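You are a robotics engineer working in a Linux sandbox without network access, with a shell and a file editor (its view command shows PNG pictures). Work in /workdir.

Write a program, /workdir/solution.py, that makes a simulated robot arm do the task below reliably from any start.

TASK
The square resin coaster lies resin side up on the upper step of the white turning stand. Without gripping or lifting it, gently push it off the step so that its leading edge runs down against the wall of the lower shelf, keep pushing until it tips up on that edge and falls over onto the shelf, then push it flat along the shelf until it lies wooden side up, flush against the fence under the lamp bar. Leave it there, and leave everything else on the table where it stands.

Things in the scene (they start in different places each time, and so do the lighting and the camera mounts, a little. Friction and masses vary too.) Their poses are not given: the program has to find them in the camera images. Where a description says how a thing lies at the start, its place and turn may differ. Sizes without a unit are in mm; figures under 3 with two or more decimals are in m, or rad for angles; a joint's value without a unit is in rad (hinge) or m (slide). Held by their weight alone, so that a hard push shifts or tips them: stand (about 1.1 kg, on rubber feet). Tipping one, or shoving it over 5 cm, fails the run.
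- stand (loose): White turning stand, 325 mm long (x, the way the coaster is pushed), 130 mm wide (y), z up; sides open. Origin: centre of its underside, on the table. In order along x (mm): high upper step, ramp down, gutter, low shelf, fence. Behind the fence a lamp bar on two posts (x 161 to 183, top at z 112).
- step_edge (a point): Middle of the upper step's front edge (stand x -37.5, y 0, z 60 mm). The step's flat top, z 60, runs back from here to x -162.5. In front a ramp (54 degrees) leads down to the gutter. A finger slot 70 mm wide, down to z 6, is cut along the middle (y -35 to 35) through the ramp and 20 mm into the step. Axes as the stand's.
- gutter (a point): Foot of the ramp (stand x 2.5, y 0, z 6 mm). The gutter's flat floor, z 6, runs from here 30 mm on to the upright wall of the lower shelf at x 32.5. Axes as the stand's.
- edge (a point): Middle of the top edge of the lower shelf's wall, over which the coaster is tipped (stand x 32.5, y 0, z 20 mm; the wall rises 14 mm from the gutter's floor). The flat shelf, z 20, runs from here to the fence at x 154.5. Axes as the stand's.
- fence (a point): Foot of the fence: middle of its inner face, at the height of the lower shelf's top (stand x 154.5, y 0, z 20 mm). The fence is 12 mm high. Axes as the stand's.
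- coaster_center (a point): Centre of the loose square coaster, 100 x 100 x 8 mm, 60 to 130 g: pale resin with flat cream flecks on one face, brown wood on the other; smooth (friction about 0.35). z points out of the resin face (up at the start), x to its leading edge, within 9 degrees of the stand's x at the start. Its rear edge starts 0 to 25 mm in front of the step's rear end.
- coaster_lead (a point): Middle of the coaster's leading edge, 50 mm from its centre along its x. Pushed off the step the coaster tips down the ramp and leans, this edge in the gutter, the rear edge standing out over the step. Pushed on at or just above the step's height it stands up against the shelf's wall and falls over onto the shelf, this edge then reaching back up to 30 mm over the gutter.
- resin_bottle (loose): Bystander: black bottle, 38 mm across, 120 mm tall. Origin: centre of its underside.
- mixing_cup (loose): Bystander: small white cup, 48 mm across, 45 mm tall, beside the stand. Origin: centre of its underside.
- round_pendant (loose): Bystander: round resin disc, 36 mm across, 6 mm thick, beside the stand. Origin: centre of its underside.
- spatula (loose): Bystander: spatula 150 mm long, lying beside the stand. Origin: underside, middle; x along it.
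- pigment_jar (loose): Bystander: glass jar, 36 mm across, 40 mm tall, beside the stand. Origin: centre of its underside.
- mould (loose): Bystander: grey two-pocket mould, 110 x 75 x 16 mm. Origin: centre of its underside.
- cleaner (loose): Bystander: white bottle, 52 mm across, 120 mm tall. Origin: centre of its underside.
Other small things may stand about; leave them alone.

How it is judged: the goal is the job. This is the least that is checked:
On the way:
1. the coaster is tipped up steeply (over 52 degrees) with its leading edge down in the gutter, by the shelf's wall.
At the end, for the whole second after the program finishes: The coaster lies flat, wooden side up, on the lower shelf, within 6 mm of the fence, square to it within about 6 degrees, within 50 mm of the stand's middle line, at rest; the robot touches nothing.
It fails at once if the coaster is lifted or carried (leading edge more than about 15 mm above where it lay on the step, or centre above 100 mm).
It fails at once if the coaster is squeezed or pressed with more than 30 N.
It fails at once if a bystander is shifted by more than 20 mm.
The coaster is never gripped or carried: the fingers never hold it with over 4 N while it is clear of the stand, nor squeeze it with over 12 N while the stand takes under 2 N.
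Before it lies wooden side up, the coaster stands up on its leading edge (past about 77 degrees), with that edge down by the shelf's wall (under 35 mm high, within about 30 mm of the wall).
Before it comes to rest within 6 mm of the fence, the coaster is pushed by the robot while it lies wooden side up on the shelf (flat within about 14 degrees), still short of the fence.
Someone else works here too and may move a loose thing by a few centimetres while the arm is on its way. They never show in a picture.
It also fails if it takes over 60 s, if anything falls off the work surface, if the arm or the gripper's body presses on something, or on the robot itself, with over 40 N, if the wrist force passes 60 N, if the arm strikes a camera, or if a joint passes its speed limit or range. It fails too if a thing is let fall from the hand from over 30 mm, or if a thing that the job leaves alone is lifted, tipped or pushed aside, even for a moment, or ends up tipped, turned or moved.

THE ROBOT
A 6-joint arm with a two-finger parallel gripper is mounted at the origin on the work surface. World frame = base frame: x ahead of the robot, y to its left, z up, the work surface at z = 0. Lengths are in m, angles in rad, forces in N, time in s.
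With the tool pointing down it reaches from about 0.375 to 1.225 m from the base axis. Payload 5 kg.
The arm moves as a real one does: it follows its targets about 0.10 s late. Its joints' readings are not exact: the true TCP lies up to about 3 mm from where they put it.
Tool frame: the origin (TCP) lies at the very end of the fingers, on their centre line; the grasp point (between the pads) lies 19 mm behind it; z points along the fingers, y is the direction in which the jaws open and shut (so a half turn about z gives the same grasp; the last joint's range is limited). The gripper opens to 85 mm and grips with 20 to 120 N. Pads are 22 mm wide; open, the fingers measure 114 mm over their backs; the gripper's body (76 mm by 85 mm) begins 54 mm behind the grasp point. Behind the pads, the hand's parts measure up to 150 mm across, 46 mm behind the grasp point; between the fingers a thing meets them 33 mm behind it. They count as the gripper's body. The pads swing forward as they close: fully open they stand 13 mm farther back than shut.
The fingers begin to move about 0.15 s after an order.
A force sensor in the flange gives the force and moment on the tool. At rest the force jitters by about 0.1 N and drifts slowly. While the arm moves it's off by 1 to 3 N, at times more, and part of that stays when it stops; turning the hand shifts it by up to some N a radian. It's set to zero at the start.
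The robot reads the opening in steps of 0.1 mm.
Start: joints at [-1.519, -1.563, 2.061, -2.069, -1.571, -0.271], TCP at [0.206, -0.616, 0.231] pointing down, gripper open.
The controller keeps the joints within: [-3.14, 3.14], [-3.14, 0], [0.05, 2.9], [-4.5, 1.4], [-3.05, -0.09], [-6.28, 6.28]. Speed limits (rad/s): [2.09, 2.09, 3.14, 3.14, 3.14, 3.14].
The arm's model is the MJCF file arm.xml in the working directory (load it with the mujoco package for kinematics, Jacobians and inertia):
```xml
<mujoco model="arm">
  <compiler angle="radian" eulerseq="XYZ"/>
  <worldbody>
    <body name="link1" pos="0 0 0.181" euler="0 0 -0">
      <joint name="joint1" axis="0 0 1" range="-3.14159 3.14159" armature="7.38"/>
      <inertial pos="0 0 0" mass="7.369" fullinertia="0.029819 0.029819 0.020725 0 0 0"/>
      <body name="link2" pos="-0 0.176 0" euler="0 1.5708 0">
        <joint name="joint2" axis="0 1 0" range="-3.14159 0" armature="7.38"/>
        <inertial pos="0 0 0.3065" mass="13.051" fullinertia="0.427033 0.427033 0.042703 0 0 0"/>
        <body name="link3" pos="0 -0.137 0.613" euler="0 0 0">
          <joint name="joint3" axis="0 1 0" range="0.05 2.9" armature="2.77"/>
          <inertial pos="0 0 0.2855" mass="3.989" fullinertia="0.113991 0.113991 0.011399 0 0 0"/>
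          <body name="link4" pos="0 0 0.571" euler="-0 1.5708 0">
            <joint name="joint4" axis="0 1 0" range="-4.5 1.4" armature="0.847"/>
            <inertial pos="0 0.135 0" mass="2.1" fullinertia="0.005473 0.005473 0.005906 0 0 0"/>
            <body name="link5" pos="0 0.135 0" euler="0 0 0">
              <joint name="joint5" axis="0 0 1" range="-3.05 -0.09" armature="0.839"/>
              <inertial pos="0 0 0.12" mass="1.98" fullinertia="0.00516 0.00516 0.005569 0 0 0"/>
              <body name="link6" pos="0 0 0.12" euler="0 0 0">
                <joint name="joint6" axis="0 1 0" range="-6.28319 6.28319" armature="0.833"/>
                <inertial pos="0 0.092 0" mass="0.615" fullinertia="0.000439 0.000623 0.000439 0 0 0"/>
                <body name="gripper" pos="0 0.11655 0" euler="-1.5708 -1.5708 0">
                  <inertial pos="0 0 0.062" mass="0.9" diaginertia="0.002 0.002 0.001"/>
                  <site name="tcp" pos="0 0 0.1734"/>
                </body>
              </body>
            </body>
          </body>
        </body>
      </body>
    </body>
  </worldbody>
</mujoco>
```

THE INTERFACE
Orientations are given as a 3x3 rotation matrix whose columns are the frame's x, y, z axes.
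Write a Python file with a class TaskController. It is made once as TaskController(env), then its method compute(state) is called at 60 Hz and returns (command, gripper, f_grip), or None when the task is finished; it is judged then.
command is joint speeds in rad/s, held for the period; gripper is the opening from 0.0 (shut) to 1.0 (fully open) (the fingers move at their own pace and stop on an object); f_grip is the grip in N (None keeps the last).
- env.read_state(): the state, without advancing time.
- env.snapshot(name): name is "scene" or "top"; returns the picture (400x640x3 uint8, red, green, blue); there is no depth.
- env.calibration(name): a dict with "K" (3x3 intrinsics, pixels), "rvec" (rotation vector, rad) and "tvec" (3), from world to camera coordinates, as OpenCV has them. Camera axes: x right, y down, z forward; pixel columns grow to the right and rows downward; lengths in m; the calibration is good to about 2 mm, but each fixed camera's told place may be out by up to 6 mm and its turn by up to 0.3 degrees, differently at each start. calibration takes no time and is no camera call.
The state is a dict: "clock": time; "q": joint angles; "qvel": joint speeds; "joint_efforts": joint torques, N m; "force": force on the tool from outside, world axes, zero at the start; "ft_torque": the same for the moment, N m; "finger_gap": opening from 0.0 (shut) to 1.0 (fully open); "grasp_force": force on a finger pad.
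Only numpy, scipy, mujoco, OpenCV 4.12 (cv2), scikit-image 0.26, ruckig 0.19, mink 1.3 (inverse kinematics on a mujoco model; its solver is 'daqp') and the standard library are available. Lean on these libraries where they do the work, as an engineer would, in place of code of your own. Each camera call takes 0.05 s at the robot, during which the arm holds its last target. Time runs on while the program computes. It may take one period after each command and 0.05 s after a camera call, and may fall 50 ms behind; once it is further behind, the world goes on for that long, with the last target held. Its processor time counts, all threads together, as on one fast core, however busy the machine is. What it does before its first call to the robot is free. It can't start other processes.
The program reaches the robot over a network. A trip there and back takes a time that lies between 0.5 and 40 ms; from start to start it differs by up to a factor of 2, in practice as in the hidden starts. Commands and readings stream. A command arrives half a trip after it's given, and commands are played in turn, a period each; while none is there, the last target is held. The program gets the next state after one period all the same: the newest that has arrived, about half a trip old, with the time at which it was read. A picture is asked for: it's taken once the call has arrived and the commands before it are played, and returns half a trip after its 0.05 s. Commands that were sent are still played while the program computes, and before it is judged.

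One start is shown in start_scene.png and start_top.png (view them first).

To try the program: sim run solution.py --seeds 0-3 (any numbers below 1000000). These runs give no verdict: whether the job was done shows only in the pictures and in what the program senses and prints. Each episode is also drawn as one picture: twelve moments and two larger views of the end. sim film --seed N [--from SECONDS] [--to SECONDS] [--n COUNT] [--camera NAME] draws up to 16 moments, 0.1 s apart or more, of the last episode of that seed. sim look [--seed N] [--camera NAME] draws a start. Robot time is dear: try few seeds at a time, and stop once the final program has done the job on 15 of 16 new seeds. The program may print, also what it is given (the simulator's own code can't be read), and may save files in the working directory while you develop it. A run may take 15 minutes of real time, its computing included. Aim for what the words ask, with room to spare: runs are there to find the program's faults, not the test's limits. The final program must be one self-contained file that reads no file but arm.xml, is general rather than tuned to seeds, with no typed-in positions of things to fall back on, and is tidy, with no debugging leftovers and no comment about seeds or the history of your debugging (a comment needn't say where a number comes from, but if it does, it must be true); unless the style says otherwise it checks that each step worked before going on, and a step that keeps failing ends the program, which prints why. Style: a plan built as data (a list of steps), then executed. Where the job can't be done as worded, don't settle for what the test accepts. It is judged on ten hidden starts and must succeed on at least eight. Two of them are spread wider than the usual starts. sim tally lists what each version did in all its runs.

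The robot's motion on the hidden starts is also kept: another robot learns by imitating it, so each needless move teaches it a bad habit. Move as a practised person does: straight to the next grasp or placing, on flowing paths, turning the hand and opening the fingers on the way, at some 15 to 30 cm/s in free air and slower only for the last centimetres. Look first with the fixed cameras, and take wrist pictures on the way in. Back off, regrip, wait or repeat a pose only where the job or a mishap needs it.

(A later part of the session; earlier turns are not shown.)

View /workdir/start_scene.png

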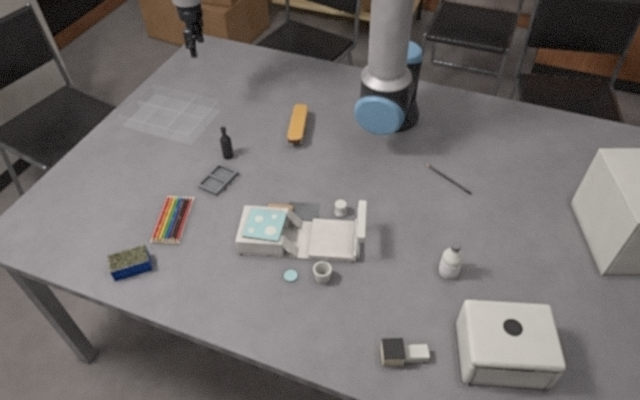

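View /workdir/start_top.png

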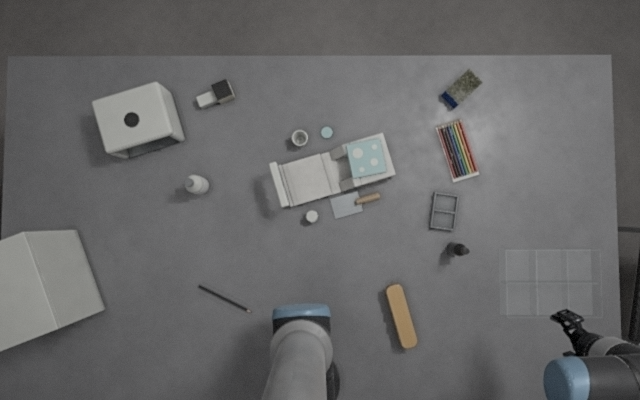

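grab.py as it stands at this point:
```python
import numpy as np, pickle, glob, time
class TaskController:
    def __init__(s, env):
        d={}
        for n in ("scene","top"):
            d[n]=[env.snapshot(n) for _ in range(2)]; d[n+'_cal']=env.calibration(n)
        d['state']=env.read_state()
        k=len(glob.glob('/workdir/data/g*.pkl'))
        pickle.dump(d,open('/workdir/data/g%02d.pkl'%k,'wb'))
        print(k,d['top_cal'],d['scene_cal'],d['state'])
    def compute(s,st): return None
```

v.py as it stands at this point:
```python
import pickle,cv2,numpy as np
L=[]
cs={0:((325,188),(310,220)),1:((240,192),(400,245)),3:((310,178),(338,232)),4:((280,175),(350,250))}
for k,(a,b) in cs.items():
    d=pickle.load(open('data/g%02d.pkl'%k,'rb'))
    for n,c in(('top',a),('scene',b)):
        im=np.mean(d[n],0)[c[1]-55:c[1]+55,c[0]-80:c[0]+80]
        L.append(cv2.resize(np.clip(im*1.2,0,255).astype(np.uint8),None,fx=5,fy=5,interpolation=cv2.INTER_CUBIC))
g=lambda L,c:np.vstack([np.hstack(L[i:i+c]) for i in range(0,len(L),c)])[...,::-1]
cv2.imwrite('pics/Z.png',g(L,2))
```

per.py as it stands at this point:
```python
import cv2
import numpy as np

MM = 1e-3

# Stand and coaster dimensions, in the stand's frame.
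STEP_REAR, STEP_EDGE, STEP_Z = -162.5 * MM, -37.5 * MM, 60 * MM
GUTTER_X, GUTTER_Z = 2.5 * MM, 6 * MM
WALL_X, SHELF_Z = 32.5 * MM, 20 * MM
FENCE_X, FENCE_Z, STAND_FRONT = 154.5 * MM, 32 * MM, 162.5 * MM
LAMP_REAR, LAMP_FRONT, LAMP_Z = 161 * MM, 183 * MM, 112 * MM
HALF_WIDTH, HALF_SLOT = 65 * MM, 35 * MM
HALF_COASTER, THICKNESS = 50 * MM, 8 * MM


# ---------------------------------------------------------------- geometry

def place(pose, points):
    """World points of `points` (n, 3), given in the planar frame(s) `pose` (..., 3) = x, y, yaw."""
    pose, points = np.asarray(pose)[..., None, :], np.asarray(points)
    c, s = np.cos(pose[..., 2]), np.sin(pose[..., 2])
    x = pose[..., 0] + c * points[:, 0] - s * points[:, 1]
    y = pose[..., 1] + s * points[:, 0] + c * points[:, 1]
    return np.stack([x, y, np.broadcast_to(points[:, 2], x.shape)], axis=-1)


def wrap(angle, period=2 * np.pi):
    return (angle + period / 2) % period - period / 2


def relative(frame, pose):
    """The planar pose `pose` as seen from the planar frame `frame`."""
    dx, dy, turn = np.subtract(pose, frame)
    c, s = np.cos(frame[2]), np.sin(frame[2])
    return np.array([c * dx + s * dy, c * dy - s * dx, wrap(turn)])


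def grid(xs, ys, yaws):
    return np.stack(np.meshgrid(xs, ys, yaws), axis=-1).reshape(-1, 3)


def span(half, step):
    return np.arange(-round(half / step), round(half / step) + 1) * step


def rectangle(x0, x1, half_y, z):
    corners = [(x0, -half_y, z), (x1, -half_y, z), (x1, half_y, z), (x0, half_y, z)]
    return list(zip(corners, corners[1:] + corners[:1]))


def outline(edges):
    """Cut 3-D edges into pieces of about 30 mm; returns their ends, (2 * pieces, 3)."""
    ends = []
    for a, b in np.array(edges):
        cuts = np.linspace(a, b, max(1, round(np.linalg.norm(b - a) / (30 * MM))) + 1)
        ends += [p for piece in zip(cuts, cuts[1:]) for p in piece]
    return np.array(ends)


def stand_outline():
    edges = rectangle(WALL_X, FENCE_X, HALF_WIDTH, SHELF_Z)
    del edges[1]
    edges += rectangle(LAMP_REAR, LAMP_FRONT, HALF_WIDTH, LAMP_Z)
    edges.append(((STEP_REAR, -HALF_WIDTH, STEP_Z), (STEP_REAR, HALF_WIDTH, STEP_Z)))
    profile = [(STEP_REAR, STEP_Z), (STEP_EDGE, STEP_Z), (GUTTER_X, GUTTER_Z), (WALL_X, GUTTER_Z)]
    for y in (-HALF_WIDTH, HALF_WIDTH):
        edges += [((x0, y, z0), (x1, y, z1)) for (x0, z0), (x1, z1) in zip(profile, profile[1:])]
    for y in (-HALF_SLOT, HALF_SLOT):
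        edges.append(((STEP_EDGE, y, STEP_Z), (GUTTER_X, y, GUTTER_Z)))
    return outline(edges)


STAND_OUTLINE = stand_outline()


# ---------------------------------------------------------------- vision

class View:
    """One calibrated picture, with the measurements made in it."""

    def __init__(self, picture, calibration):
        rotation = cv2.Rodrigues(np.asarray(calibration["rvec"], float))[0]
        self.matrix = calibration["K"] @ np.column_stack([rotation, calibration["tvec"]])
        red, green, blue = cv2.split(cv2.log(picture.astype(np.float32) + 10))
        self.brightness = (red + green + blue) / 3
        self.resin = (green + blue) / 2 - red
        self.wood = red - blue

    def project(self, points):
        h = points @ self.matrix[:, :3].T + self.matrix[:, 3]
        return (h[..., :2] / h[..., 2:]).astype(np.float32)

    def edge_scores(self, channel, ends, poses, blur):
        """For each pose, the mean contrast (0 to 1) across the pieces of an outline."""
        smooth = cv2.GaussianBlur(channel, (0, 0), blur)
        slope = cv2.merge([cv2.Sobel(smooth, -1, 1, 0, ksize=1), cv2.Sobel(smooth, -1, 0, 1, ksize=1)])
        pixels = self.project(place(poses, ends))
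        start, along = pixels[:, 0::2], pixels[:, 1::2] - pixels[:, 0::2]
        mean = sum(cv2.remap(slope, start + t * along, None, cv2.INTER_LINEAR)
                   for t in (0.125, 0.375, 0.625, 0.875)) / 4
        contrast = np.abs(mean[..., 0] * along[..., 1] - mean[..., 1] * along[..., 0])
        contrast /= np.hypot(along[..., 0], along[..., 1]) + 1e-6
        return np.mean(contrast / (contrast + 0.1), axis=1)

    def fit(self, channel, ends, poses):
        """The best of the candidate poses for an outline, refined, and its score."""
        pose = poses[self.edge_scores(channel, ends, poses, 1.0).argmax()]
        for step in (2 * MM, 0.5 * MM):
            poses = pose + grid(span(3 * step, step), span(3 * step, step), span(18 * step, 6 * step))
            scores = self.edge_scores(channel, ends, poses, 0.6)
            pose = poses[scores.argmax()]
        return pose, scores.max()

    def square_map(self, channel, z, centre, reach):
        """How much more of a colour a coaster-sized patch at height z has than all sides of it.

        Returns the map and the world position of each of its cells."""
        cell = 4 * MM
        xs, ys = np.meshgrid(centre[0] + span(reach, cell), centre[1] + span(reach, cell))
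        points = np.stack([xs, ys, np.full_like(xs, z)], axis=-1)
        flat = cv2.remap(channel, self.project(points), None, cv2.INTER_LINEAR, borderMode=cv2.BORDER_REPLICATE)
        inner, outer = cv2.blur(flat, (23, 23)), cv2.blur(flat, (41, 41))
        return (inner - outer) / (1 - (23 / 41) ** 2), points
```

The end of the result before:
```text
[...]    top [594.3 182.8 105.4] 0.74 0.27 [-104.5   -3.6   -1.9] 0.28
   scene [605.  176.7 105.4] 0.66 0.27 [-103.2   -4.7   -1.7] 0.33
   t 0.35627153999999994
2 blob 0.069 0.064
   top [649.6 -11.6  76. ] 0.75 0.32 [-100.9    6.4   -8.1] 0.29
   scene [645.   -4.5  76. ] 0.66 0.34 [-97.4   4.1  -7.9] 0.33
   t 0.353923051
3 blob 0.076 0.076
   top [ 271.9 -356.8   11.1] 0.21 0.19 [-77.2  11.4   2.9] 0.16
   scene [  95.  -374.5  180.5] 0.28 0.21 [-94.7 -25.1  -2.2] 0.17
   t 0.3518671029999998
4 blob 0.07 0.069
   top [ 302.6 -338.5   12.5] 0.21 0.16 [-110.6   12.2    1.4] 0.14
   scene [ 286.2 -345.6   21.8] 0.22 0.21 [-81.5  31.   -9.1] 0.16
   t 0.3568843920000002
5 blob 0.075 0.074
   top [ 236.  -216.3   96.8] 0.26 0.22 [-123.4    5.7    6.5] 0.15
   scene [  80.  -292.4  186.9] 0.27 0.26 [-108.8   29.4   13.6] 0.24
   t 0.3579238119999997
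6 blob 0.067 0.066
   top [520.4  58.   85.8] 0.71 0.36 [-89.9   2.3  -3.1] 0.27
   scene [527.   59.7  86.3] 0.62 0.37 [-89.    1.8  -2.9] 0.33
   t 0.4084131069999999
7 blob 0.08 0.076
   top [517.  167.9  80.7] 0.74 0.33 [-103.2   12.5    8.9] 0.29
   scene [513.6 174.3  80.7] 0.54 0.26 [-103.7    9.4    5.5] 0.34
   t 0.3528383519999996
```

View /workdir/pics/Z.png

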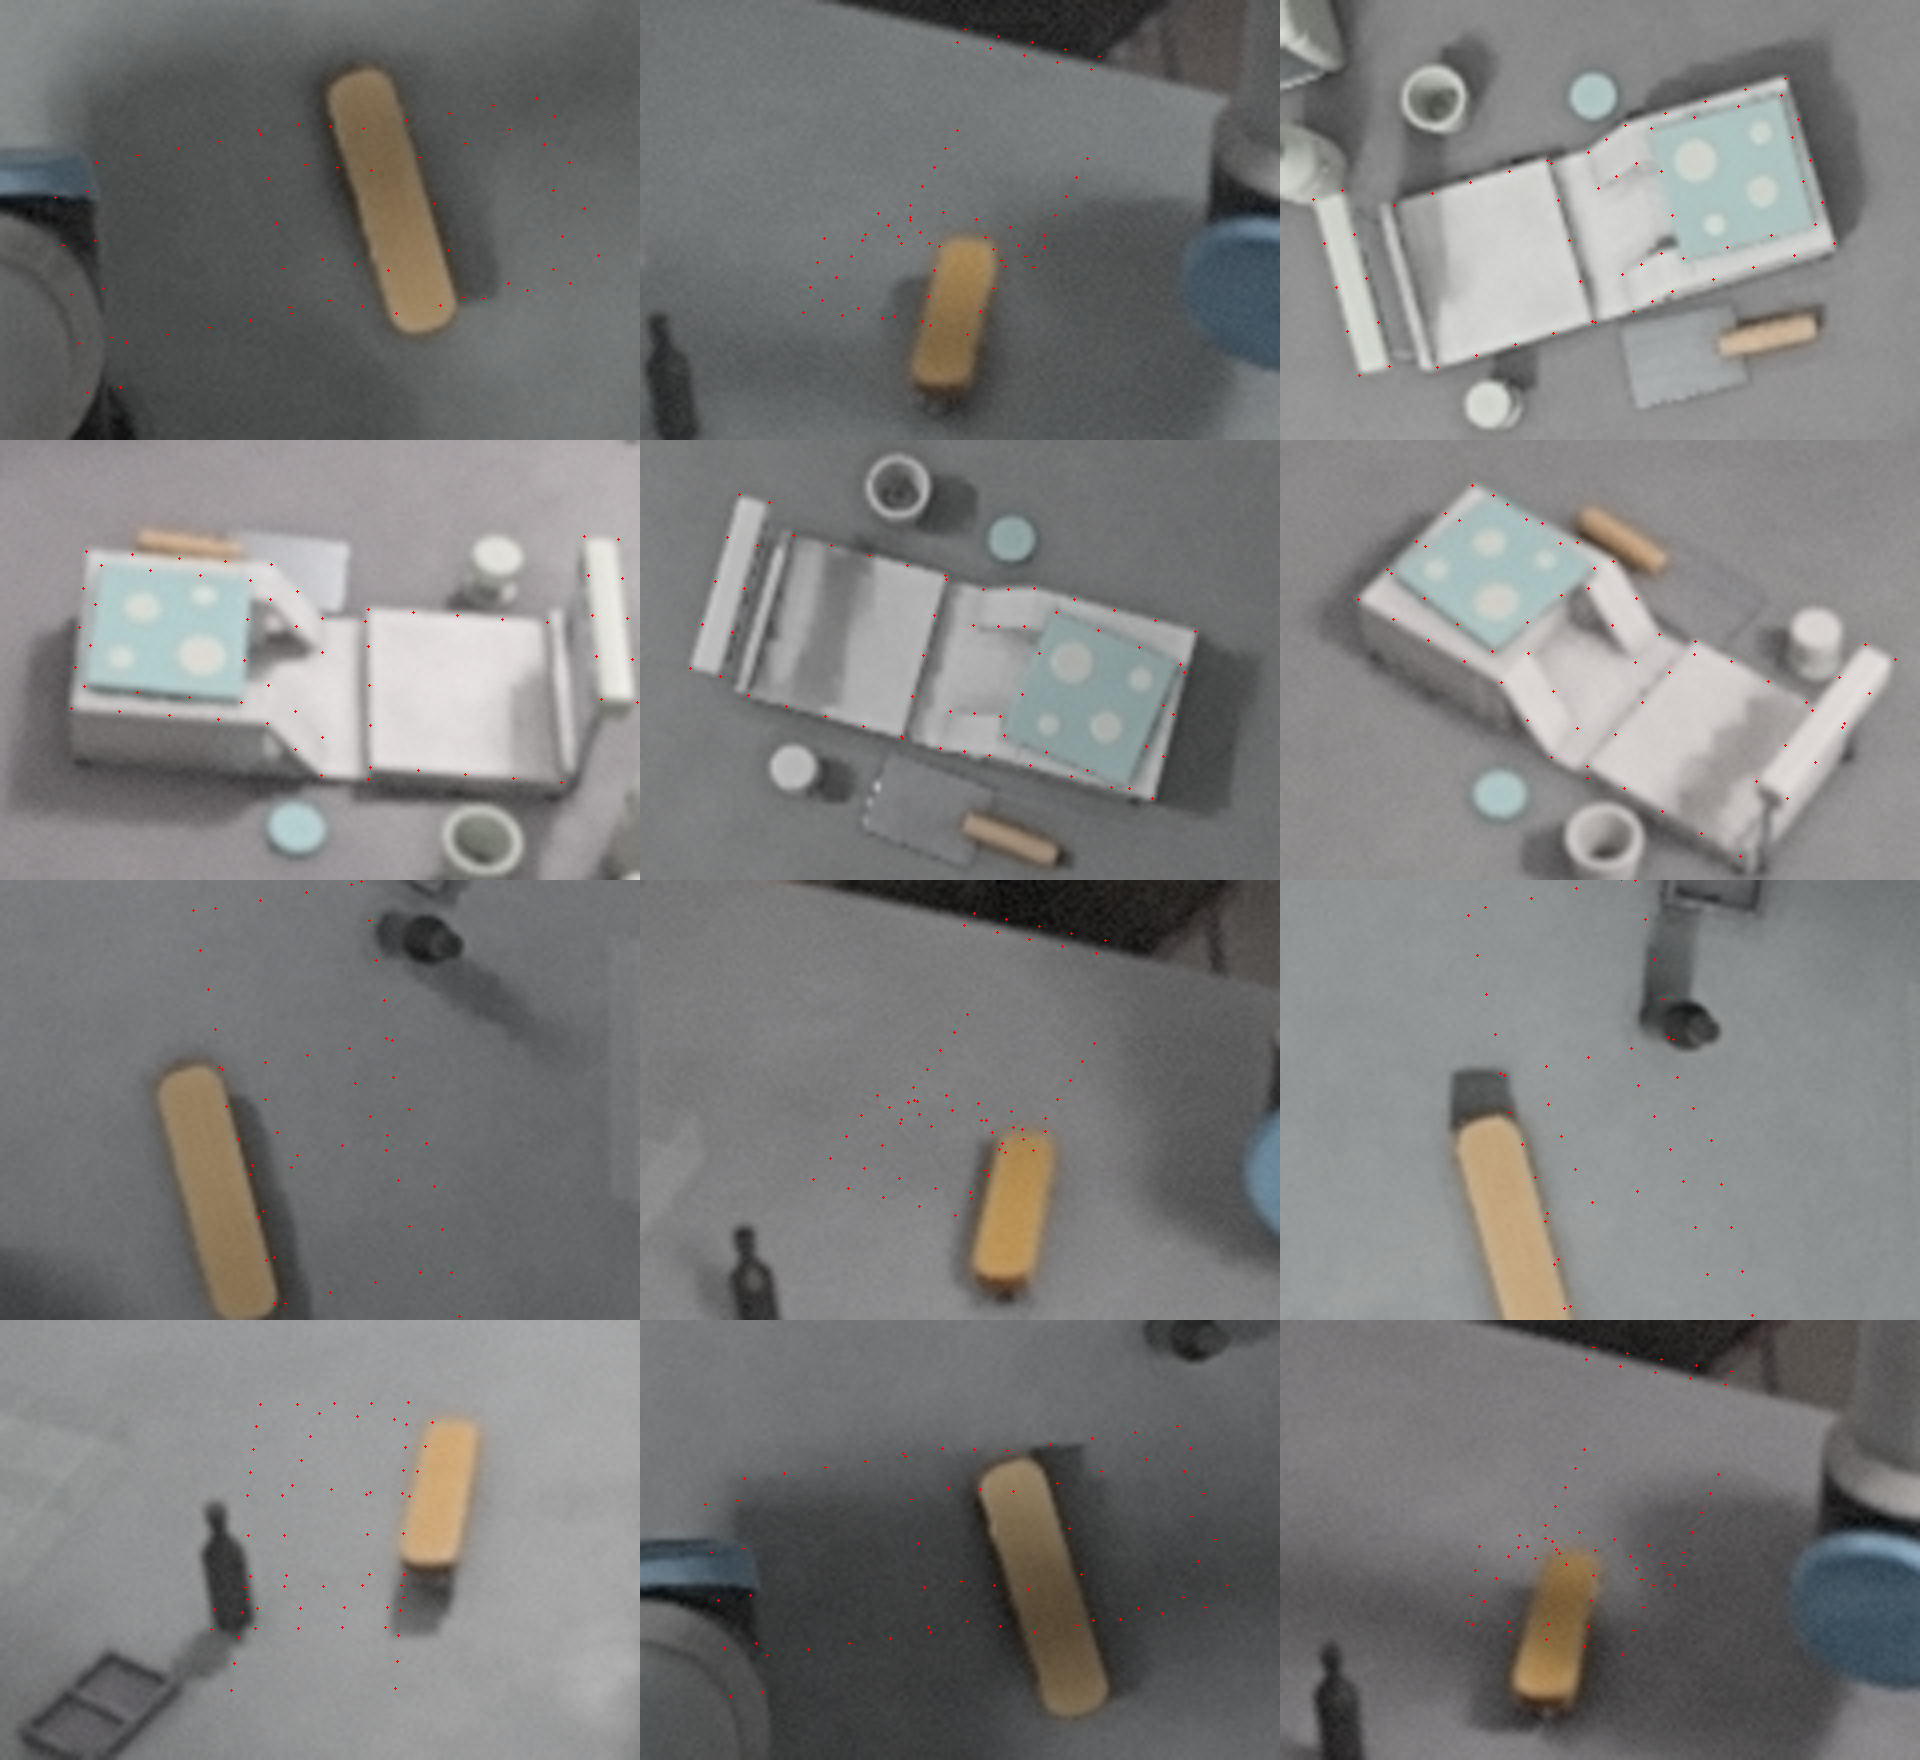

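```bash
cd /workdir; cat > v2.py <<'E'
from per import *
import pickle,glob
L=[]
for k,f in enumerate(sorted(glob.glob('data/g*.pkl'))):
    d=pickle.load(open(f,'rb'))
    V=[View(d[n][0],d[n+'_cal']) for n in('top','scene')]
    xs,ys=np.meshgrid(.65+span(.65,.004),span(.65,.004));P=np.stack([xs,ys,xs*0+.068],-1)
    F=[cv2.remap(cv2.GaussianBlur(v.resin,(0,0),1),v.project(P),None,1) for v in V]
    F=[np.clip((f-np.median(f))/.15,0,1) for f in F]
    m=cv2.blur(np.minimum(*F),(23,23));i=np.unravel_index(m.argmax(),m.shape);c=P[i]
    far=np.linalg.norm(P-c,axis=-1)>.12
    print(k,c,m.max(),m[far].max())
    L+=[np.dstack([F[0],F[1],np.minimum(*F)])*255]
cv2.imwrite('pics/Z.png',np.vstack([np.hstack(L[:4]),np.hstack(L[4:])]))
E
python v2.py
```

View /workdir/pics/Z.png

```text
0 [ 0.554 -0.172  0.068] 0.35033312 0.09061527
1 [0.63  0.08  0.068] 0.52285576 0.13942221
2 [ 0.618 -0.1    0.068] 0.49058938 0.045301326
3 [ 0.622 -0.116  0.068] 0.46279937 0.062135104
4 [ 0.618 -0.028  0.068] 0.29110098 0.07405367
5 [0.562 0.024 0.068] 0.50612885 0.1387049
6 [ 0.514 -0.032  0.068] 0.43533257 0.082149945
7 [0.49  0.068 0.068] 0.5034879 0.06542393
[ WARN:0@0.175] global loadsave.cpp:1063 imwrite_ Unsupported depth image for selected encoder is fallbacked to CV_8U.
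```

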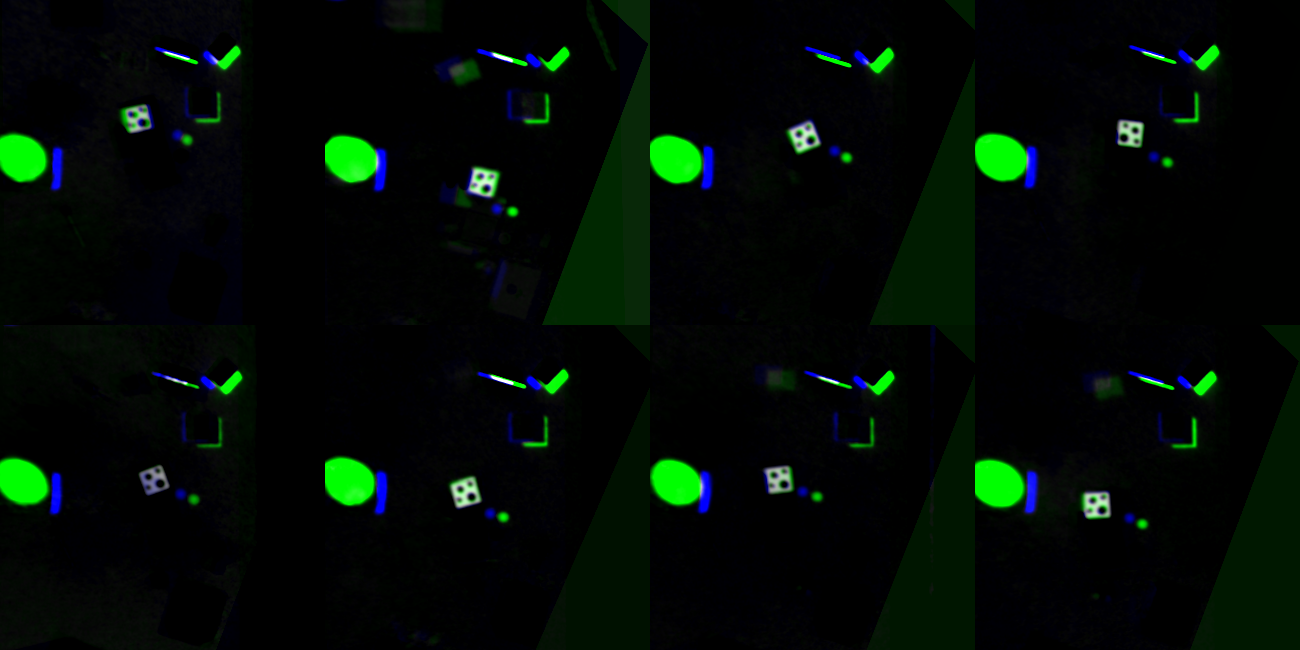

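```bash
cd /workdir; python - <<'E'
src=open('per.py').read()
body=src[src.index('MM = 1e-3'):src.index('    def square_map')]
head='''"""Turn the coaster over on the turning stand by pushing alone, and slide it up to the fence."""
from collections import deque
from typing import Callable, NamedTuple

import cv2
import mink
import mujoco
import numpy as np
from scipy.signal import windows
from scipy.ndimage import convolve1d

'''
tail='''    def sample(self, channel, points):
        return cv2.remap(channel, self.project(points), None, cv2.INTER_LINEAR)


def resin_patches(views, count=3):
    """Centres of the most resin-coloured coaster-sized patches that all views see at the step's height."""
    cell = 5 * MM
    xs, ys = np.meshgrid(np.arange(-0.2, 1.25, cell), np.arange(-1.0, 1.0, cell))
    points = np.stack([xs, ys, np.full_like(xs, STEP_Z + THICKNESS)], axis=-1)
    maps = [view.sample(cv2.GaussianBlur(view.resin, (0, 0), 1) - np.median(view.resin), points) for view in views]
    response = cv2.blur(np.clip(np.minimum.reduce(maps), 0, 0.15), (19, 19))
    for _ in range(count):
        centre = points.reshape(-1, 3)[response.argmax()]
        yield centre[:2]
        response[np.linalg.norm(points - centre, axis=-1) < 2 * HALF_COASTER] = 0


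def coaster_outline(surface_z):
    return outline(rectangle(-HALF_COASTER, HALF_COASTER, HALF_COASTER, surface_z + THICKNESS))


def stand_under(view, patch):
    """Pose and score of a stand that has the resin patch on its upper step."""
    near = grid(patch[0] + span(24 * MM, 4 * MM), patch[1] + span(24 * MM, 4 * MM), span(0.8, 0.1))
    coaster, _ = view.fit(view.resin, coaster_outline(STEP_Z), near)
    offsets = grid(0.1 + span(28 * MM, 4 * MM), span(24 * MM, 4 * MM), [0])
    yaws = coaster[2] + np.add.outer(np.arange(4) * np.pi / 2, span(0.28, 0.04)).ravel()
    poses = np.concatenate([compose([*coaster[:2], yaw], offsets) for yaw in yaws])
    return view.fit(view.brightness, STAND_OUTLINE, poses)


def track_stand(view, last):
    """Pose and score of the stand, which stood at `last` and may since have been moved."""
    pose, score = view.fit(view.brightness, STAND_OUTLINE, last[None])
    if score < 0.45 or np.linalg.norm(pose[:2] - last[:2]) > 3 * MM:
        wide = grid(span(64 * MM, 4 * MM), span(64 * MM, 4 * MM), span(0.28, 0.04))
        pose, score = view.fit(view.brightness, STAND_OUTLINE, last + wide)
    return pose, score


def flat_coaster(view, stand, colour, surface_z, x_range):
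    """Pose in the stand's frame of a coaster that lies flat on a surface and shows `colour`, or None."""
    ends = coaster_outline(surface_z)
    poses = compose(stand, grid(np.arange(*x_range, 5 * MM), span(45 * MM, 5 * MM), span(0.4, 0.1)))
    pose, score = view.fit(colour, ends, poses)
    return relative(stand, pose), score


# ---------------------------------------------------------------- motion

DT = 1 / 60
PAD_HALF = 11 * MM
OPENING = 16 / 85


class Arm:
    """Turns hand poses (x, y, z, yaw; fingers pointing down) into joint speeds."""

    def __init__(self, q):
        model = mujoco.MjModel.from_xml_path("arm.xml")
        self.target = mink.Configuration(model, np.array(q))
        self.measured = mink.Configuration(model, np.array(q))
        self.task = mink.FrameTask("tcp", "site", position_cost=1.0, orientation_cost=0.5)
        self.limits = [mink.ConfigurationLimit(model),
                       mink.VelocityLimit(model, {f"joint{i}": 1.6 for i in range(1, 7)})]
        self.pose = self.locate(q)

    def locate(self, q):
        self.measured.update(np.array(q))
        tcp = self.measured.get_transform_frame_to_world("tcp", "site")
        x_axis = tcp.rotation().as_matrix()[:, 0]
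        return np.array([*tcp.translation(), np.arctan2(x_axis[1], x_axis[0])])

    def speeds_to(self, pose):
        self.pose = np.array(pose)
        turn = mink.SO3.from_z_radians(pose[3]) @ mink.SO3.from_x_radians(np.pi)
        self.task.set_target(mink.SE3.from_rotation_and_translation(turn, self.pose[:3]))
        speeds = mink.solve_ik(self.target, [self.task], DT, "daqp", damping=1e-8, limits=self.limits)
        self.target.integrate_inplace(speeds, DT)
        return speeds


def flowing_path(poses, speeds, blend):
    """Hand poses, one a period, from rest to rest along a polyline whose corners are rounded over `blend` s."""
    poses = np.array(poses)
    legs = np.diff(poses, axis=0)
    durations = np.maximum(np.linalg.norm(legs[:, :3], axis=1) / speeds, np.abs(legs[:, 3]) / 1.0)
    times = np.concatenate([[0], np.cumsum(durations + 1e-6)])
    ticks = np.arange(-blend / 2, times[-1] + blend / 2 + DT, DT)
    sharp = np.column_stack([np.interp(ticks, times, axis) for axis in poses.T])
    window = windows.hann(2 * round(blend / 2 / DT) + 1)
    return convolve1d(sharp, window / window.sum(), axis=0, mode="nearest")


class TaskController:
    def __init__(self, env):
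        self.env = env
        self.state = env.read_state()
        self.arm = Arm(self.state["q"])
        self.job = self.execute()

    def compute(self, state):
        self.state = state
        speeds = next(self.job, None)
        return None if speeds is None else (speeds, OPENING, 20.0)

    def view(self, name):
        return View(self.env.snapshot(name), self.env.calibration(name))

    def world(self, x, y, z):
        yaw = self.arm.pose[3] + wrap(self.stand[2] - self.arm.pose[3], np.pi)
        return np.array([*place(self.stand, [(x, y, z)])[0], yaw])

    def hand(self):
        pose = self.arm.locate(self.state["q"])
        return np.array([*relative(self.stand, [*pose[:2], 0])[:2], pose[2]])

    def glide(self, legs, blend=0.3, limit=None):
        poses = [self.arm.pose] + [self.world(*leg[:3]) for leg in legs]
        recent = deque(maxlen=30)
        for pose in flowing_path(poses, [leg[3] for leg in legs], blend):
            recent.append(self.state["force"])
            if limit and np.linalg.norm(recent[-1] - np.median(recent, axis=0)) > limit:
                print("stopped", self.state["clock"], self.hand())
                back = self.arm.locate(self.state["q"]); back[3] = self.arm.pose[3]
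                for p in np.linspace(self.arm.pose, back, 4)[1:]:
                    yield self.arm.speeds_to(p)
                return True
            yield self.arm.speeds_to(pose)
        return False

    def look(self, colour, z, xr):
        view = self.view("scene")
        self.seen, score = track_stand(view, self.seen)
        print("look", self.state["clock"], relative(self.stand, self.seen + self.bias) * [1e3, 1e3, 57.3], score)
        self.stand = self.seen + self.bias
        c, s = flat_coaster(view, self.seen, getattr(view, colour), z, xr)
        print("  coaster", c * [1e3, 1e3, 57.3], s)
        return c

    def execute(self):
        views = [self.view("top"), self.view("scene")]
        for patch in resin_patches(views):
            top, score = stand_under(views[0], patch)
            if score > 0.45:
                break
        self.seen, s2 = track_stand(views[1], top)
        self.stand = 0.6 * top + 0.4 * self.seen
        self.bias = self.stand - self.seen
        c, s = flat_coaster(views[0], top, views[0].resin, STEP_Z, (-0.15, -0.05))
        print("stand", self.stand, score, s2, self.bias * 1e3, c, s)
        x = c[0] - HALF_COASTER - PAD_HALF
        yield from self.glide([(x - 0.06, c[1], 0.17, 0.3), (x - 0.03, c[1], 0.095, 0.2)], 0.6)
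        c = self.look("resin", STEP_Z, (-0.15, -0.05))
        x = c[0] - HALF_COASTER - PAD_HALF
        z = 0.0635
        hit = yield from self.glide([(x - 0.025, c[1], z, 0.12), (x, c[1], z, 0.06), (-0.09, 0, z, 0.08), (-0.04, 0, z, 0.04), (0.028, 0, z, 0.08)], limit=6)
        if hit:
            yield from self.glide([(self.hand()[0] - 0.02, 0, 0.07, 0.1)])
            return
        yield from self.glide([(-0.022, 0, 0.06, 0.15)])
        c = self.look("wood", SHELF_Z, (0.04, 0.115))
        z = 0.0235
        yield from self.glide([(-0.025, 0, z, 0.12), (0.0, 0, z, 0.06), (0.03, c[1], z, 0.07), (0.06, c[1], z, 0.015)], limit=4)
        h = self.hand()
        yield from self.glide([(h[0] - 0.012, h[1], 0.03, 0.08), (h[0] - 0.04, h[1], 0.12, 0.2)])
        c = self.look("wood", SHELF_Z, (0.04, 0.115))
'''
body=body.replace('def grid(','''def compose(frame, poses):
    """World poses of the planar poses (n, 3) given in `frame`."""
    return place(frame, poses) + [0, 0, frame[2]]


def grid(''')
open('solution.py','w').write(head+body+tail)
E
cat > hook.py <<'E'

import pickle as _p, glob as _g, time as _t
np.set_printoptions(precision=3, suppress=True)
_Base = TaskController
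class _Env:
    def __init__(s, e, log): s.e=e; s.log=log
    def read_state(s): return s.e.read_state()
    def calibration(s,n): return s.e.calibration(n)
    def snapshot(s,n):
        im=s.e.snapshot(n); s.log['pics'].append((n,im,s.e.calibration(n),len(s.log['rows']))); return im
class TaskController(_Base):
    def __init__(s, env):
        s.log={'pics':[],'rows':[]}; super().__init__(_Env(env,s.log))
    def compute(s, st):
        r=super().compute(st)
        s.log['rows'].append((st,s.arm.pose.copy(),s.arm.target.q.copy(),getattr(s,'stand',None)))
        if r is None:
            f='/workdir/data/r_%d_%d.pkl'%(_t.time()*10%1e7,abs(s.log['pics'][0][2]['tvec'][0])*1e5); _p.dump(s.log,open(f,'wb')); print(f)
        return r
E
cat > plot.py <<'E'
import pickle,sys,numpy as np,glob,cv2
import solution as S
def load(f):
    L=pickle.load(open(f,'rb'));R=[r for r in L['rows'] if r[3] is not None];arm=S.Arm(R[0][0]['q']);o=[]
    for st,p,q,s in R:
        h=arm.locate(st['q']);c,n=np.cos(s[2]),np.sin(s[2]);F=st['force']
        o.append([st['clock'],*S.relative(s,[*h[:2],0])[:2]*1e3,h[2]*1e3,*S.relative(s,[*p[:2],0])[:2]*1e3,p[2]*1e3,c*F[0]+n*F[1],c*F[1]-n*F[0],F[2],st['finger_gap']*85])
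    return np.array(o),L
if __name__=='__main__':
    np.set_printoptions(precision=2,suppress=True,linewidth=200,threshold=99999)
    o,_=load(sorted(glob.glob('data/r_*'))[int(sys.argv[1])]);a,b,n=map(float,sys.argv[2:5])
    print(o[(o[:,0]>a)&(o[:,0]<b)][::int(n)])
E
cat solution.py hook.py > dev.py; sim run dev.py --seeds 0; python plot.py -1 0 99 5
```

```text
seed 0: ran (8.17 s, 0.26 s of it while the program computed)
  peaks (forces smoothed over 0.04 s; joint_speed as a share of its limit): {'wrist_N': 14.59, 'joint_speed': 0.3}
  printed:
    stand [ 0.59  -0.087  1.274] 0.74083763 0.6098378 [ 8.4  0.  -1.8] [-0.095  0.007  0.076] 0.30339378
    look 2.925 [0. 0. 0.] 0.6041531
      coaster [-94.461   6.506   5.042] 0.3379993
    stopped 6.3167 [-0.015 -0.     0.064]
    /workdir/data/r_2191327_5782.pkl
seed 0 drawn, picture: /workdir/pics/film_9_0.png
1 run
[[   0.39 -618.4   211.95  231.35 -618.39  211.95  231.34    0.06   -0.07   -0.04   84.99]
 [   0.47 -618.39  211.95  231.34 -618.21  211.86  231.31   -0.12   -0.08   -0.27   84.99]
 [   0.56 -618.25  211.85  231.33 -616.39  210.94  231.04   -0.36    0.48   -0.11   82.7 ]
 [   0.64 -617.02  211.22  231.14 -610.52  207.95  230.14   -0.41    0.65    0.38   71.81]
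 [   0.72 -612.64  208.97  230.48 -598.88  202.03  228.37   -2.07    1.03   -0.06   60.05]
 [   0.81 -603.11  204.14  228.96 -581.67  193.28  225.75   -2.07    1.47   -0.08   47.58]
 [   0.89 -588.12  196.43  226.73 -560.89  182.72  222.58   -1.97    0.65   -0.86   34.68]
 [   0.97 -568.8   186.57  223.79 -538.9   171.54  219.23   -1.4     1.13   -0.43   21.5 ]
 [   1.06 -547.35  175.65  220.53 -516.81  160.31  215.87    0.4     0.26   -0.05   16.05]
 [   1.14 -525.34  164.46  217.18 -494.73  149.09  212.51    0.53   -0.5     0.1    16.05]
 [   1.23 -503.25  153.23  213.82 -472.65  137.86  209.14   -0.02   -0.99   -0.02   16.05]
 [   1.31 -481.17  142.    210.46 -450.56  126.64  205.78   -0.16    1.07   -0.54   16.05]
 [   1.39 -459.08  130.77  207.1  -428.48  115.41  202.42    0.63   -0.48   -0.44   16.05]
 [   1.48 -437.    119.54  203.73 -406.4   104.18  199.05   -0.02   -1.03    0.26   16.05]
 [   1.56 -414.96  108.29  200.42 -384.31   92.96  195.69   -0.01   -0.17    0.13   16.05]
 [   1.64 -392.85   97.09  197.01 -362.23   81.73  192.33   -0.11   -2.06    1.83   16.05]
 [   1.73 -370.77   85.87  193.65 -340.15   70.51  188.96    0.69   -1.82   -0.53   16.05]
 [   1.81 -348.7    74.65  190.28 -318.07   59.28  185.6     0.14   -1.17   -0.77   16.05]
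 [   1.89 -326.62   63.42  186.92 -295.98   48.05  182.24    0.06   -3.11    0.39   16.05]
 [   1.98 -304.54   52.2   183.56 -273.96   36.87  178.83   -1.45   -2.34    0.05   16.05]
 [   2.06 -282.52   41.01  180.12 -252.76   26.26  174.79   -0.32   -2.46    0.24   16.05]
 [   2.14 -261.07   30.2   176.36 -234.05   17.43  168.86    0.45   -1.61    0.59   16.05]
 [   2.23 -241.52   20.71  171.17 -219.32   11.39  159.9    -0.43   -2.33    1.12   16.05]
 [   2.31 -225.34   13.61  163.37 -208.75    8.3   147.75    0.97   -2.91    1.8    16.05]
 [   2.39 -213.12    9.45  152.38 -201.21    7.32  133.44   -0.56   -3.06    0.     16.05]
 [   2.48 -204.34    7.6   138.94 -195.31    7.21  119.21   -0.14   -2.52    0.15   16.05]
 [   2.56 -197.68    7.2   124.69 -190.65    7.21  107.55   -0.36   -2.86    0.46   16.05]
 [   2.64 -192.45    7.29  112.05 -187.58    7.21   99.87   -0.31   -2.92   -0.84   16.05]
 [   2.73 -188.77    7.35  102.89 -186.1     7.21   96.16    0.21   -2.91   -1.82   16.05]
 [   2.81 -186.64    7.44   97.61 -185.67    7.21   95.09   -0.3    -2.88   -0.57   16.05]
 [   2.89 -185.8     7.39   95.48 -185.63    7.21   95.     -0.99   -2.93    0.01   16.05]
 [   3.03 -185.61    7.25   94.97 -185.62    7.2    94.96   -0.74   -3.05   -0.04   16.05]
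 [   3.12 -185.62    7.2    94.94 -185.34    7.17   93.26   -0.7    -3.19    0.25   16.05]
 [   3.2  -185.48    7.05   93.88 -184.29    7.02   86.8    -1.1    -2.74    1.04   16.05]
 [   3.28 -184.76    6.8    89.25 -182.71    6.81   77.25   -0.86   -2.89    1.18   16.05]
 [   3.37 -183.38    6.67   80.9  -180.72    6.62   68.48   -1.67   -2.86    0.46   16.05]
 [   3.45 -181.46    6.67   71.92 -177.22    6.52   64.1    -0.92   -2.49    0.17   16.05]
 [   3.53 -178.43    6.73   65.89 -172.43    6.51   63.5    -0.52   -3.12   -1.48   16.05]
 [   3.62 -174.14    6.7    63.76 -167.43    6.51   63.5    -1.2    -2.58   -0.97   16.05]
 [   3.7  -169.31    6.58   63.46 -162.42    6.51   63.5    -1.03   -2.77    0.02   16.05]
 [   3.78 -164.34    6.52   63.47 -157.24    6.43   63.5    -1.37   -2.97    0.29   16.05]
 [   3.87 -159.21    6.45   63.49 -151.33    6.07   63.5    -0.9    -2.95   -0.31   16.05]
 [   3.95 -153.58    6.17   63.5  -144.8     5.45   63.5    -0.98   -2.5    -0.36   16.05]
 [   4.03 -147.3     5.65   63.5  -138.17    4.79   63.5    -0.97   -2.09    0.38   16.05]
 [   4.12 -140.72    5.02   63.5  -131.53    4.13   63.5    -1.69   -3.33   -0.02   16.05]
 [   4.2  -134.1     4.37   63.5  -124.9     3.47   63.5    -1.33   -3.15    0.45   16.05]
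 [   4.28 -127.46    3.71   63.5  -118.26    2.81   63.5    -1.12   -2.78   -0.42   16.05]
 [   4.37 -120.83    3.05   63.5  -111.63    2.15   63.5    -1.14   -2.13   -0.58   16.05]
 [   4.45 -114.19    2.39   63.5  -105.      1.49   63.5    -0.65   -2.99   -0.54   16.05]
 [   4.53 -107.56    1.72   63.51  -98.37    0.83   63.5    -0.52   -2.78   -0.49   16.05]
 [   4.62 -100.94    1.06   63.51  -92.24    0.27   63.5    -1.54   -2.6    -0.04   16.05]
 [   4.7   -94.66    0.47   63.52  -87.67    0.03   63.5    -1.28   -2.66    0.44   16.05]
 [   4.78  -89.52    0.12   63.52  -84.2     0.     63.5    -1.25   -2.65   -0.21   16.05]
 [   4.87  -85.59    0.02   63.51  -80.87   -0.     63.5    -1.08   -2.93    0.11   16.05]
 [   4.95  -82.15   -0.     63.5   -77.53   -0.     63.5    -0.51   -2.93   -0.22   16.05]
 [   5.03  -78.81   -0.01   63.5   -74.2    -0.     63.5    -0.97   -2.99   -0.27   16.05]
 [   5.12  -75.48   -0.     63.5   -70.87    0.     63.5    -1.04   -2.28   -0.17   16.05]
 [   5.2   -72.15   -0.01   63.5   -67.53    0.     63.5    -1.47   -2.73   -0.5    16.05]
 [   5.28  -68.81   -0.01   63.5   -64.2    -0.     63.5    -1.02   -3.23   -0.3    16.05]
 [   5.37  -65.48   -0.     63.5   -60.87   -0.     63.5    -0.77   -2.88    0.13   16.05]
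 [   5.45  -62.16   -0.     63.5   -57.53   -0.     63.5    -3.77   -2.14    1.89   16.05]
 [   5.53  -58.98   -0.15   63.63  -54.2     0.     63.5    -3.1    -3.01    1.17   16.05]
 [   5.62  -55.6    -0.12   63.6   -50.87   -0.     63.5    -2.03   -2.29    1.1    16.05]
 [   5.7   -52.23   -0.09   63.57  -47.53   -0.     63.5    -2.05   -2.67    0.65   16.05]
 [   5.78  -48.88   -0.07   63.55  -44.19   -0.     63.5    -2.11   -3.07    0.67   16.05]
 [   5.87  -45.52   -0.06   63.54  -40.35   -0.     63.5    -1.76   -3.11    0.59   16.05]
 [   5.95  -41.83   -0.05   63.54  -34.94   -0.     63.5    -1.6    -3.55    0.5    16.05]
 [   6.03  -36.97   -0.06   63.53  -28.4     0.     63.5    -1.38   -2.92    0.3    16.05]
 [   6.12  -30.89   -0.05   63.52  -21.74    0.     63.5    -1.08   -2.53    0.08   16.05]
 [   6.2   -24.31   -0.04   63.52  -15.07   -0.     63.5    -1.18   -2.87    0.45   16.05]
 [   6.28  -17.65   -0.03   63.51   -8.4    -0.     63.5    -1.28   -1.86   -0.04   16.05]
 [   6.37  -11.52   -0.46   63.94  -14.99   -0.04   63.52   -2.5     2.76   18.17   16.05]
 [   6.45  -13.05   -0.4    63.95  -15.23   -0.04   63.62   -1.76   -1.77    2.92   16.05]
 [   6.53  -14.84   -0.19   63.76  -17.91   -0.03   64.67   -1.02   -2.66    0.71   16.05]
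 [   6.62  -16.97    0.03   64.3   -24.18   -0.02   67.13    0.67   -2.54   -0.42   16.05]
 [   6.7   -21.91    0.06   66.19  -29.7    -0.     69.29    0.16   -3.67    0.08   16.05]
 [   6.78  -27.52   -0.03   68.44  -31.44   -0.     69.97   -1.34   -2.4    -0.05   16.05]
 [   6.87  -30.6    -0.1    69.69  -31.52    0.     70.     -0.76   -2.64    0.16   16.05]]
```

```bash
cd /workdir; python plot.py -1 5.35 5.6 1;python plot.py -1 6.2 6.5 1; sim film --seed 0 --from 4.8 --to 6.9 --n 16
```

View /workdir/pics/film_9_0.png

```text
[[  5.37 -65.48  -0.    63.5  -60.87  -0.    63.5   -0.77  -2.88   0.13  16.05]
 [  5.38 -64.81  -0.01  63.5  -60.2   -0.    63.5   -0.48  -2.8    0.09  16.05]
 [  5.4  -64.15  -0.01  63.5  -59.53  -0.    63.5   -0.49  -2.32  -0.7   16.05]
 [  5.42 -63.48  -0.    63.5  -58.87  -0.    63.5   -0.64  -2.54  -0.6   16.05]
 [  5.43 -62.81  -0.01  63.5  -58.2   -0.    63.5   -0.88  -2.79  -0.31  16.05]
 [  5.45 -62.16  -0.    63.5  -57.53  -0.    63.5   -3.77  -2.14   1.89  16.05]
 [  5.47 -61.57  -0.04  63.54 -56.87  -0.    63.5   -5.24  -2.23   2.4   16.05]
 [  5.48 -60.96  -0.1   63.59 -56.2   -0.    63.5   -3.69  -2.73   1.59  16.05]
 [  5.5  -60.31  -0.13  63.61 -55.53  -0.    63.5   -3.91  -2.36   1.28  16.05]
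 [  5.52 -59.65  -0.15  63.63 -54.87   0.    63.5   -3.81  -2.49   1.75  16.05]
 [  5.53 -58.98  -0.15  63.63 -54.2    0.    63.5   -3.1   -3.01   1.17  16.05]
 [  5.55 -58.3   -0.15  63.63 -53.53   0.    63.5   -2.63  -2.78   1.76  16.05]
 [  5.57 -57.63  -0.14  63.62 -52.87   0.    63.5   -3.05  -2.58   1.28  16.05]
 [  5.58 -56.95  -0.13  63.62 -52.2   -0.    63.5   -2.54  -2.54   1.12  16.05]]
[[  6.22 -22.98  -0.03  63.52 -13.74  -0.    63.5   -2.17  -2.99   0.37  16.05]
 [  6.23 -21.65  -0.03  63.51 -12.4   -0.    63.5   -1.65  -2.33   0.22  16.05]
 [  6.25 -20.31  -0.03  63.51 -11.07   0.    63.5   -1.38  -2.28   0.22  16.05]
 [  6.27 -18.98  -0.03  63.51  -9.74  -0.    63.5   -1.65  -2.31  -0.14  16.05]
 [  6.28 -17.65  -0.03  63.51  -8.4   -0.    63.5   -1.28  -1.86  -0.04  16.05]
 [  6.3  -16.31  -0.02  63.51  -7.07  -0.    63.5   -1.79  -2.21   0.6   16.05]
 [  6.32 -14.99  -0.04  63.52  -9.71  -0.01  63.51  -3.28  -1.29   6.52  16.05]
 [  6.33 -13.7   -0.14  63.61 -12.35  -0.03  63.52  -4.85   0.42  13.    16.05]
 [  6.35 -12.48  -0.3   63.77 -14.99  -0.04  63.52  -5.02   2.53  18.45  16.05]
 [  6.37 -11.52  -0.46  63.94 -14.99  -0.04  63.52  -2.5    2.76  18.17  16.05]
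 [  6.38 -11.07  -0.56  64.08 -14.99  -0.04  63.52  -0.86   1.68  14.92  16.05]
 [  6.4  -11.3   -0.59  64.13 -14.99  -0.04  63.53  -0.54   0.19   9.53  16.05]
 [  6.42 -11.81  -0.54  64.1  -15.02  -0.04  63.54  -1.62  -0.45   5.76  16.05]
 [  6.43 -12.45  -0.47  64.03 -15.09  -0.04  63.56  -2.14  -1.28   3.98  16.05]
 [  6.45 -13.05  -0.4   63.95 -15.23  -0.04  63.62  -1.76  -1.77   2.92  16.05]
 [  6.47 -13.55  -0.34  63.88 -15.47  -0.04  63.71  -2.07  -1.76   2.67  16.05]
 [  6.48 -13.97  -0.29  63.82 -15.84  -0.04  63.86  -1.74  -2.01   2.16  16.05]]
picture: /workdir/pics/part_0_0.png
```

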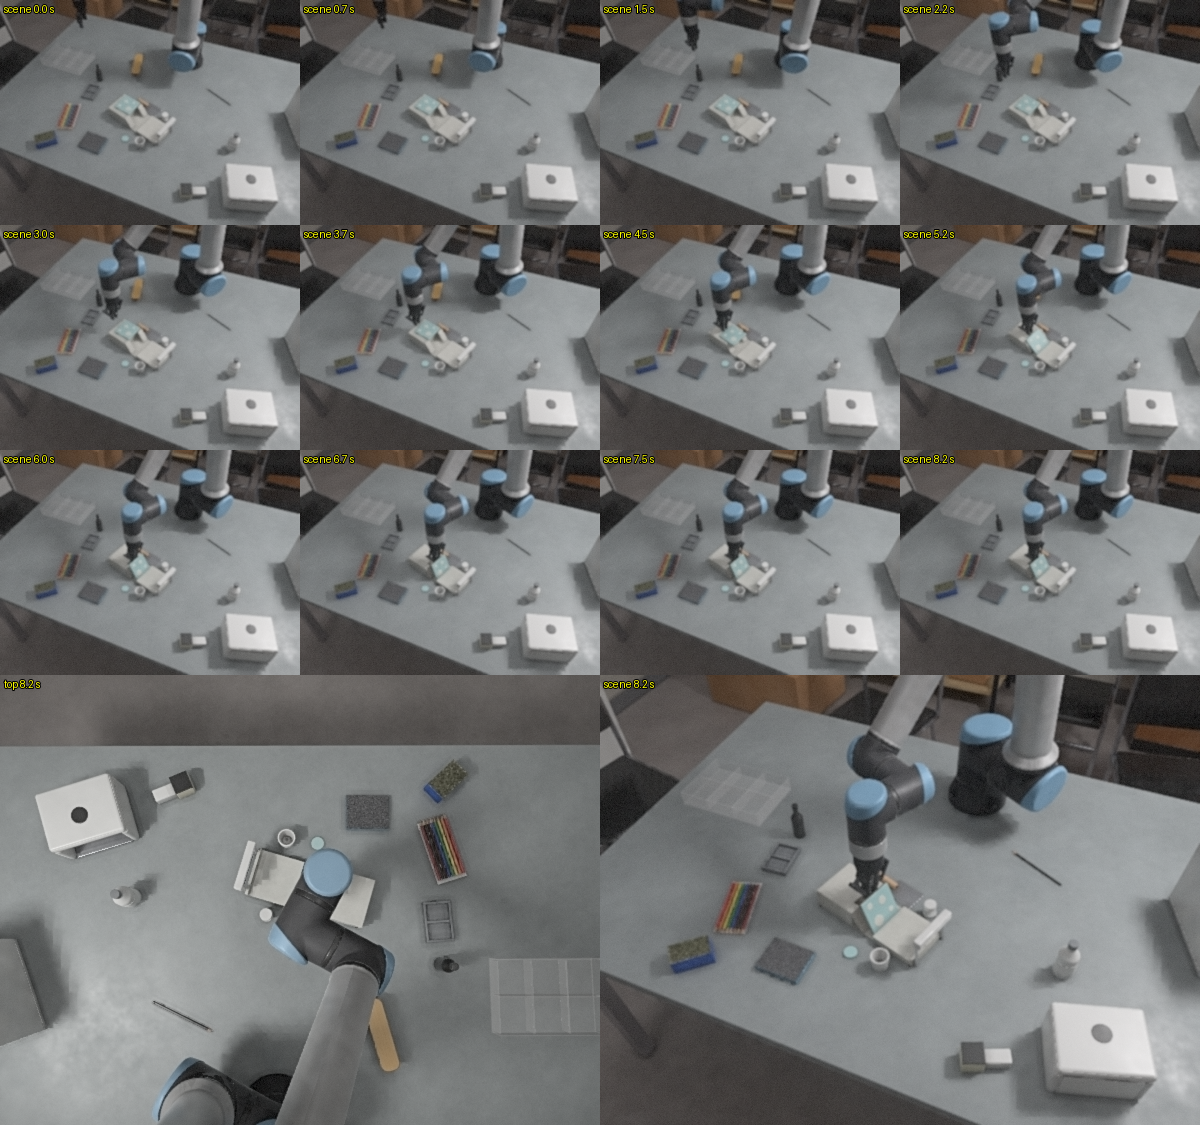

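```bash
cd /workdir; python - <<'E'
s=open('solution.py').read()
s=s.replace("(-0.04, 0, z, 0.04), (0.028, 0, z, 0.08)], limit=6)","(-0.058, 0, z, 0.04), (-0.03, 0, 0.079, 0.05), (0.036, 0, 0.079, 0.08)], limit=8)")
open('solution.py','w').write(s)
E
cat > probe.py <<'E'

_B2 = TaskController
class TaskController(_B2):
    def touch(s, legs):
        F0 = None
        for _ in range(15): yield np.zeros(6)
        F0 = s.state['force']
        for pose in flowing_path([s.arm.pose]+[s.world(*l[:3]) for l in legs], [l[3] for l in legs], .1):
            if np.linalg.norm(s.state['force']-F0) > 2.5: break
            yield s.arm.speeds_to(pose)
        s.hit = s.hand()*1e3
    def execute(s):
        yield from super().execute()
        yield from s.glide([(-.11,0,.065,.15)])
        yield from s.touch([(-.11,0,.054,.005)]); z=s.hit[2]
        yield from s.glide([(-.11,0,.08,.1),(-.025,0,.08,.15),(-.025,0,.024,.1)])
        yield from s.touch([(-.025,.03,.024,.01)]); a=s.hit[1]
        yield from s.glide([(-.025,0,.024,.05)])
        yield from s.touch([(-.025,-.03,.024,.01)]); b=s.hit[1]
        yield from s.glide([(-.025,0,.024,.05),(-.025,0,.1,.1)])
        print('PROBE z %.1f  y %.1f %.1f mid %.1f'%(z,a,b,(a+b)/2))
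E
cat solution.py probe.py hook.py > dev.py; sim run dev.py --seeds 0-3
```

```text
seed 0: ran (22.06 s, 0.26 s of it while the program computed)
  peaks (forces smoothed over 0.04 s; joint_speed as a share of its limit): {'wrist_N': 14.89, 'joint_speed': 0.3}
  printed:
    stand [ 0.59  -0.087  1.274] 0.74083763 0.6098378 [ 8.4  0.  -1.8] [-0.095  0.007  0.076] 0.30339378
    look 2.925 [0. 0. 0.] 0.6041531
      coaster [-94.461   6.506   5.042] 0.3379993
    look 7.8167 [ 0.146 -0.478  0.   ] 0.5651415
      coaster [55.    -5.     1.031] 0.62091523
    stopped 10.05 [ 0.041 -0.005  0.024]
    look 11.0667 [ 0.478  0.146 -0.172] 0.5674593
      coaster [102.795  -9.631   0.859] 0.45716593
    PROBE z 60.1  y 12.0 -14.1 mid -1.1
    /workdir/data/r_2192300_5782.pkl
seed 1: ran (22.94 s, 0.3 s of it while the program computed)
  peaks (forces smoothed over 0.04 s; joint_speed as a share of its limit): {'wrist_N': 14.67, 'joint_speed': 0.27}
  printed:
    stand [0.599 0.18  1.841] 0.7445972 0.65994227 [-6.3  3.9  0. ] [-0.105 -0.003 -0.027] 0.2784609
    look 3.9167 [ 0. -0.  0.] 0.6506958
      coaster [-103.421   -4.918   -0.86 ] 0.32803065
    look 8.9167 [-0.83   0.749  0.   ] 0.6280914
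      coaster [55.215 -1.097 -1.375] 0.5736694
    stopped 10.9167 [ 0.038 -0.001  0.024]
    look 11.9333 [ 1.312 -0.882  0.   ] 0.6691563
      coaster [103.288  -0.564   0.   ] 0.59560347
    PROBE z 60.1  y 15.1 -11.2 mid 2.0
    /workdir/data/r_2192305_3596.pkl
seed 2: ran (22.26 s, 0.32 s of it while the program computed)
  peaks (forces smoothed over 0.04 s; joint_speed as a share of its limit): {'wrist_N': 14.62, 'joint_speed': 0.26}
  printed:
    stand [ 0.648 -0.009  1.327] 0.751442 0.6648093 [ 3.  -4.2  0. ] [-0.101  0.005 -0.118] 0.29441056
    look 3.3 [0. 0. 0.] 0.6630329
      coaster [-97.305   3.911  -7.965] 0.32967559
    look 8.2333 [ 1.212 -0.729 -0.172] 0.5904944
      coaster [54.397 23.301  1.891] 0.6592927
    stopped 10.2 [0.036 0.023 0.024]
    look 11.2167 [ 0.24   1.092 -0.516] 0.60777414
      coaster [79.055 42.685  0.344] 0.47167727
    PROBE z 60.1  y 17.4 -9.1 mid 4.2
    /workdir/data/r_2192318_6987.pkl
seed 3: ran (22.73 s, 0.28 s of it while the program computed)
  peaks (forces smoothed over 0.04 s; joint_speed as a share of its limit): {'wrist_N': 14.57, 'joint_speed': 0.24}
  printed:
    stand [ 0.618 -0.017  1.619] 0.7221835 0.60862726 [-2.1 -2.1 -1.8] [-0.1    0.004  0.073] 0.29742843
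    look 3.3083 [ 0. -0.  0.] 0.60380983
      coaster [-98.577   3.427   4.355] 0.38548633
    look 8.2583 [ 0.024  0.499 -0.344] 0.55916095
      coaster [53.068 -3.413 -0.86 ] 0.6224777
    stopped 10.7083 [ 0.044 -0.003  0.024]
    look 11.725 [ 0.457 -1.02   0.   ] 0.59970087
      coaster [102.436  -6.389   1.203] 0.62264407
    PROBE z 60.1  y 17.3 -8.6 mid 4.3
    /workdir/data/r_2192303_4826.pkl
seed 0 drawn, picture: /workdir/pics/film_13_0.png
seed 1 drawn, picture: /workdir/pics/film_13_1.png
seed 2 drawn, picture: /workdir/pics/film_13_2.png
seed 3 drawn, picture: /workdir/pics/film_13_3.png
4 run
```

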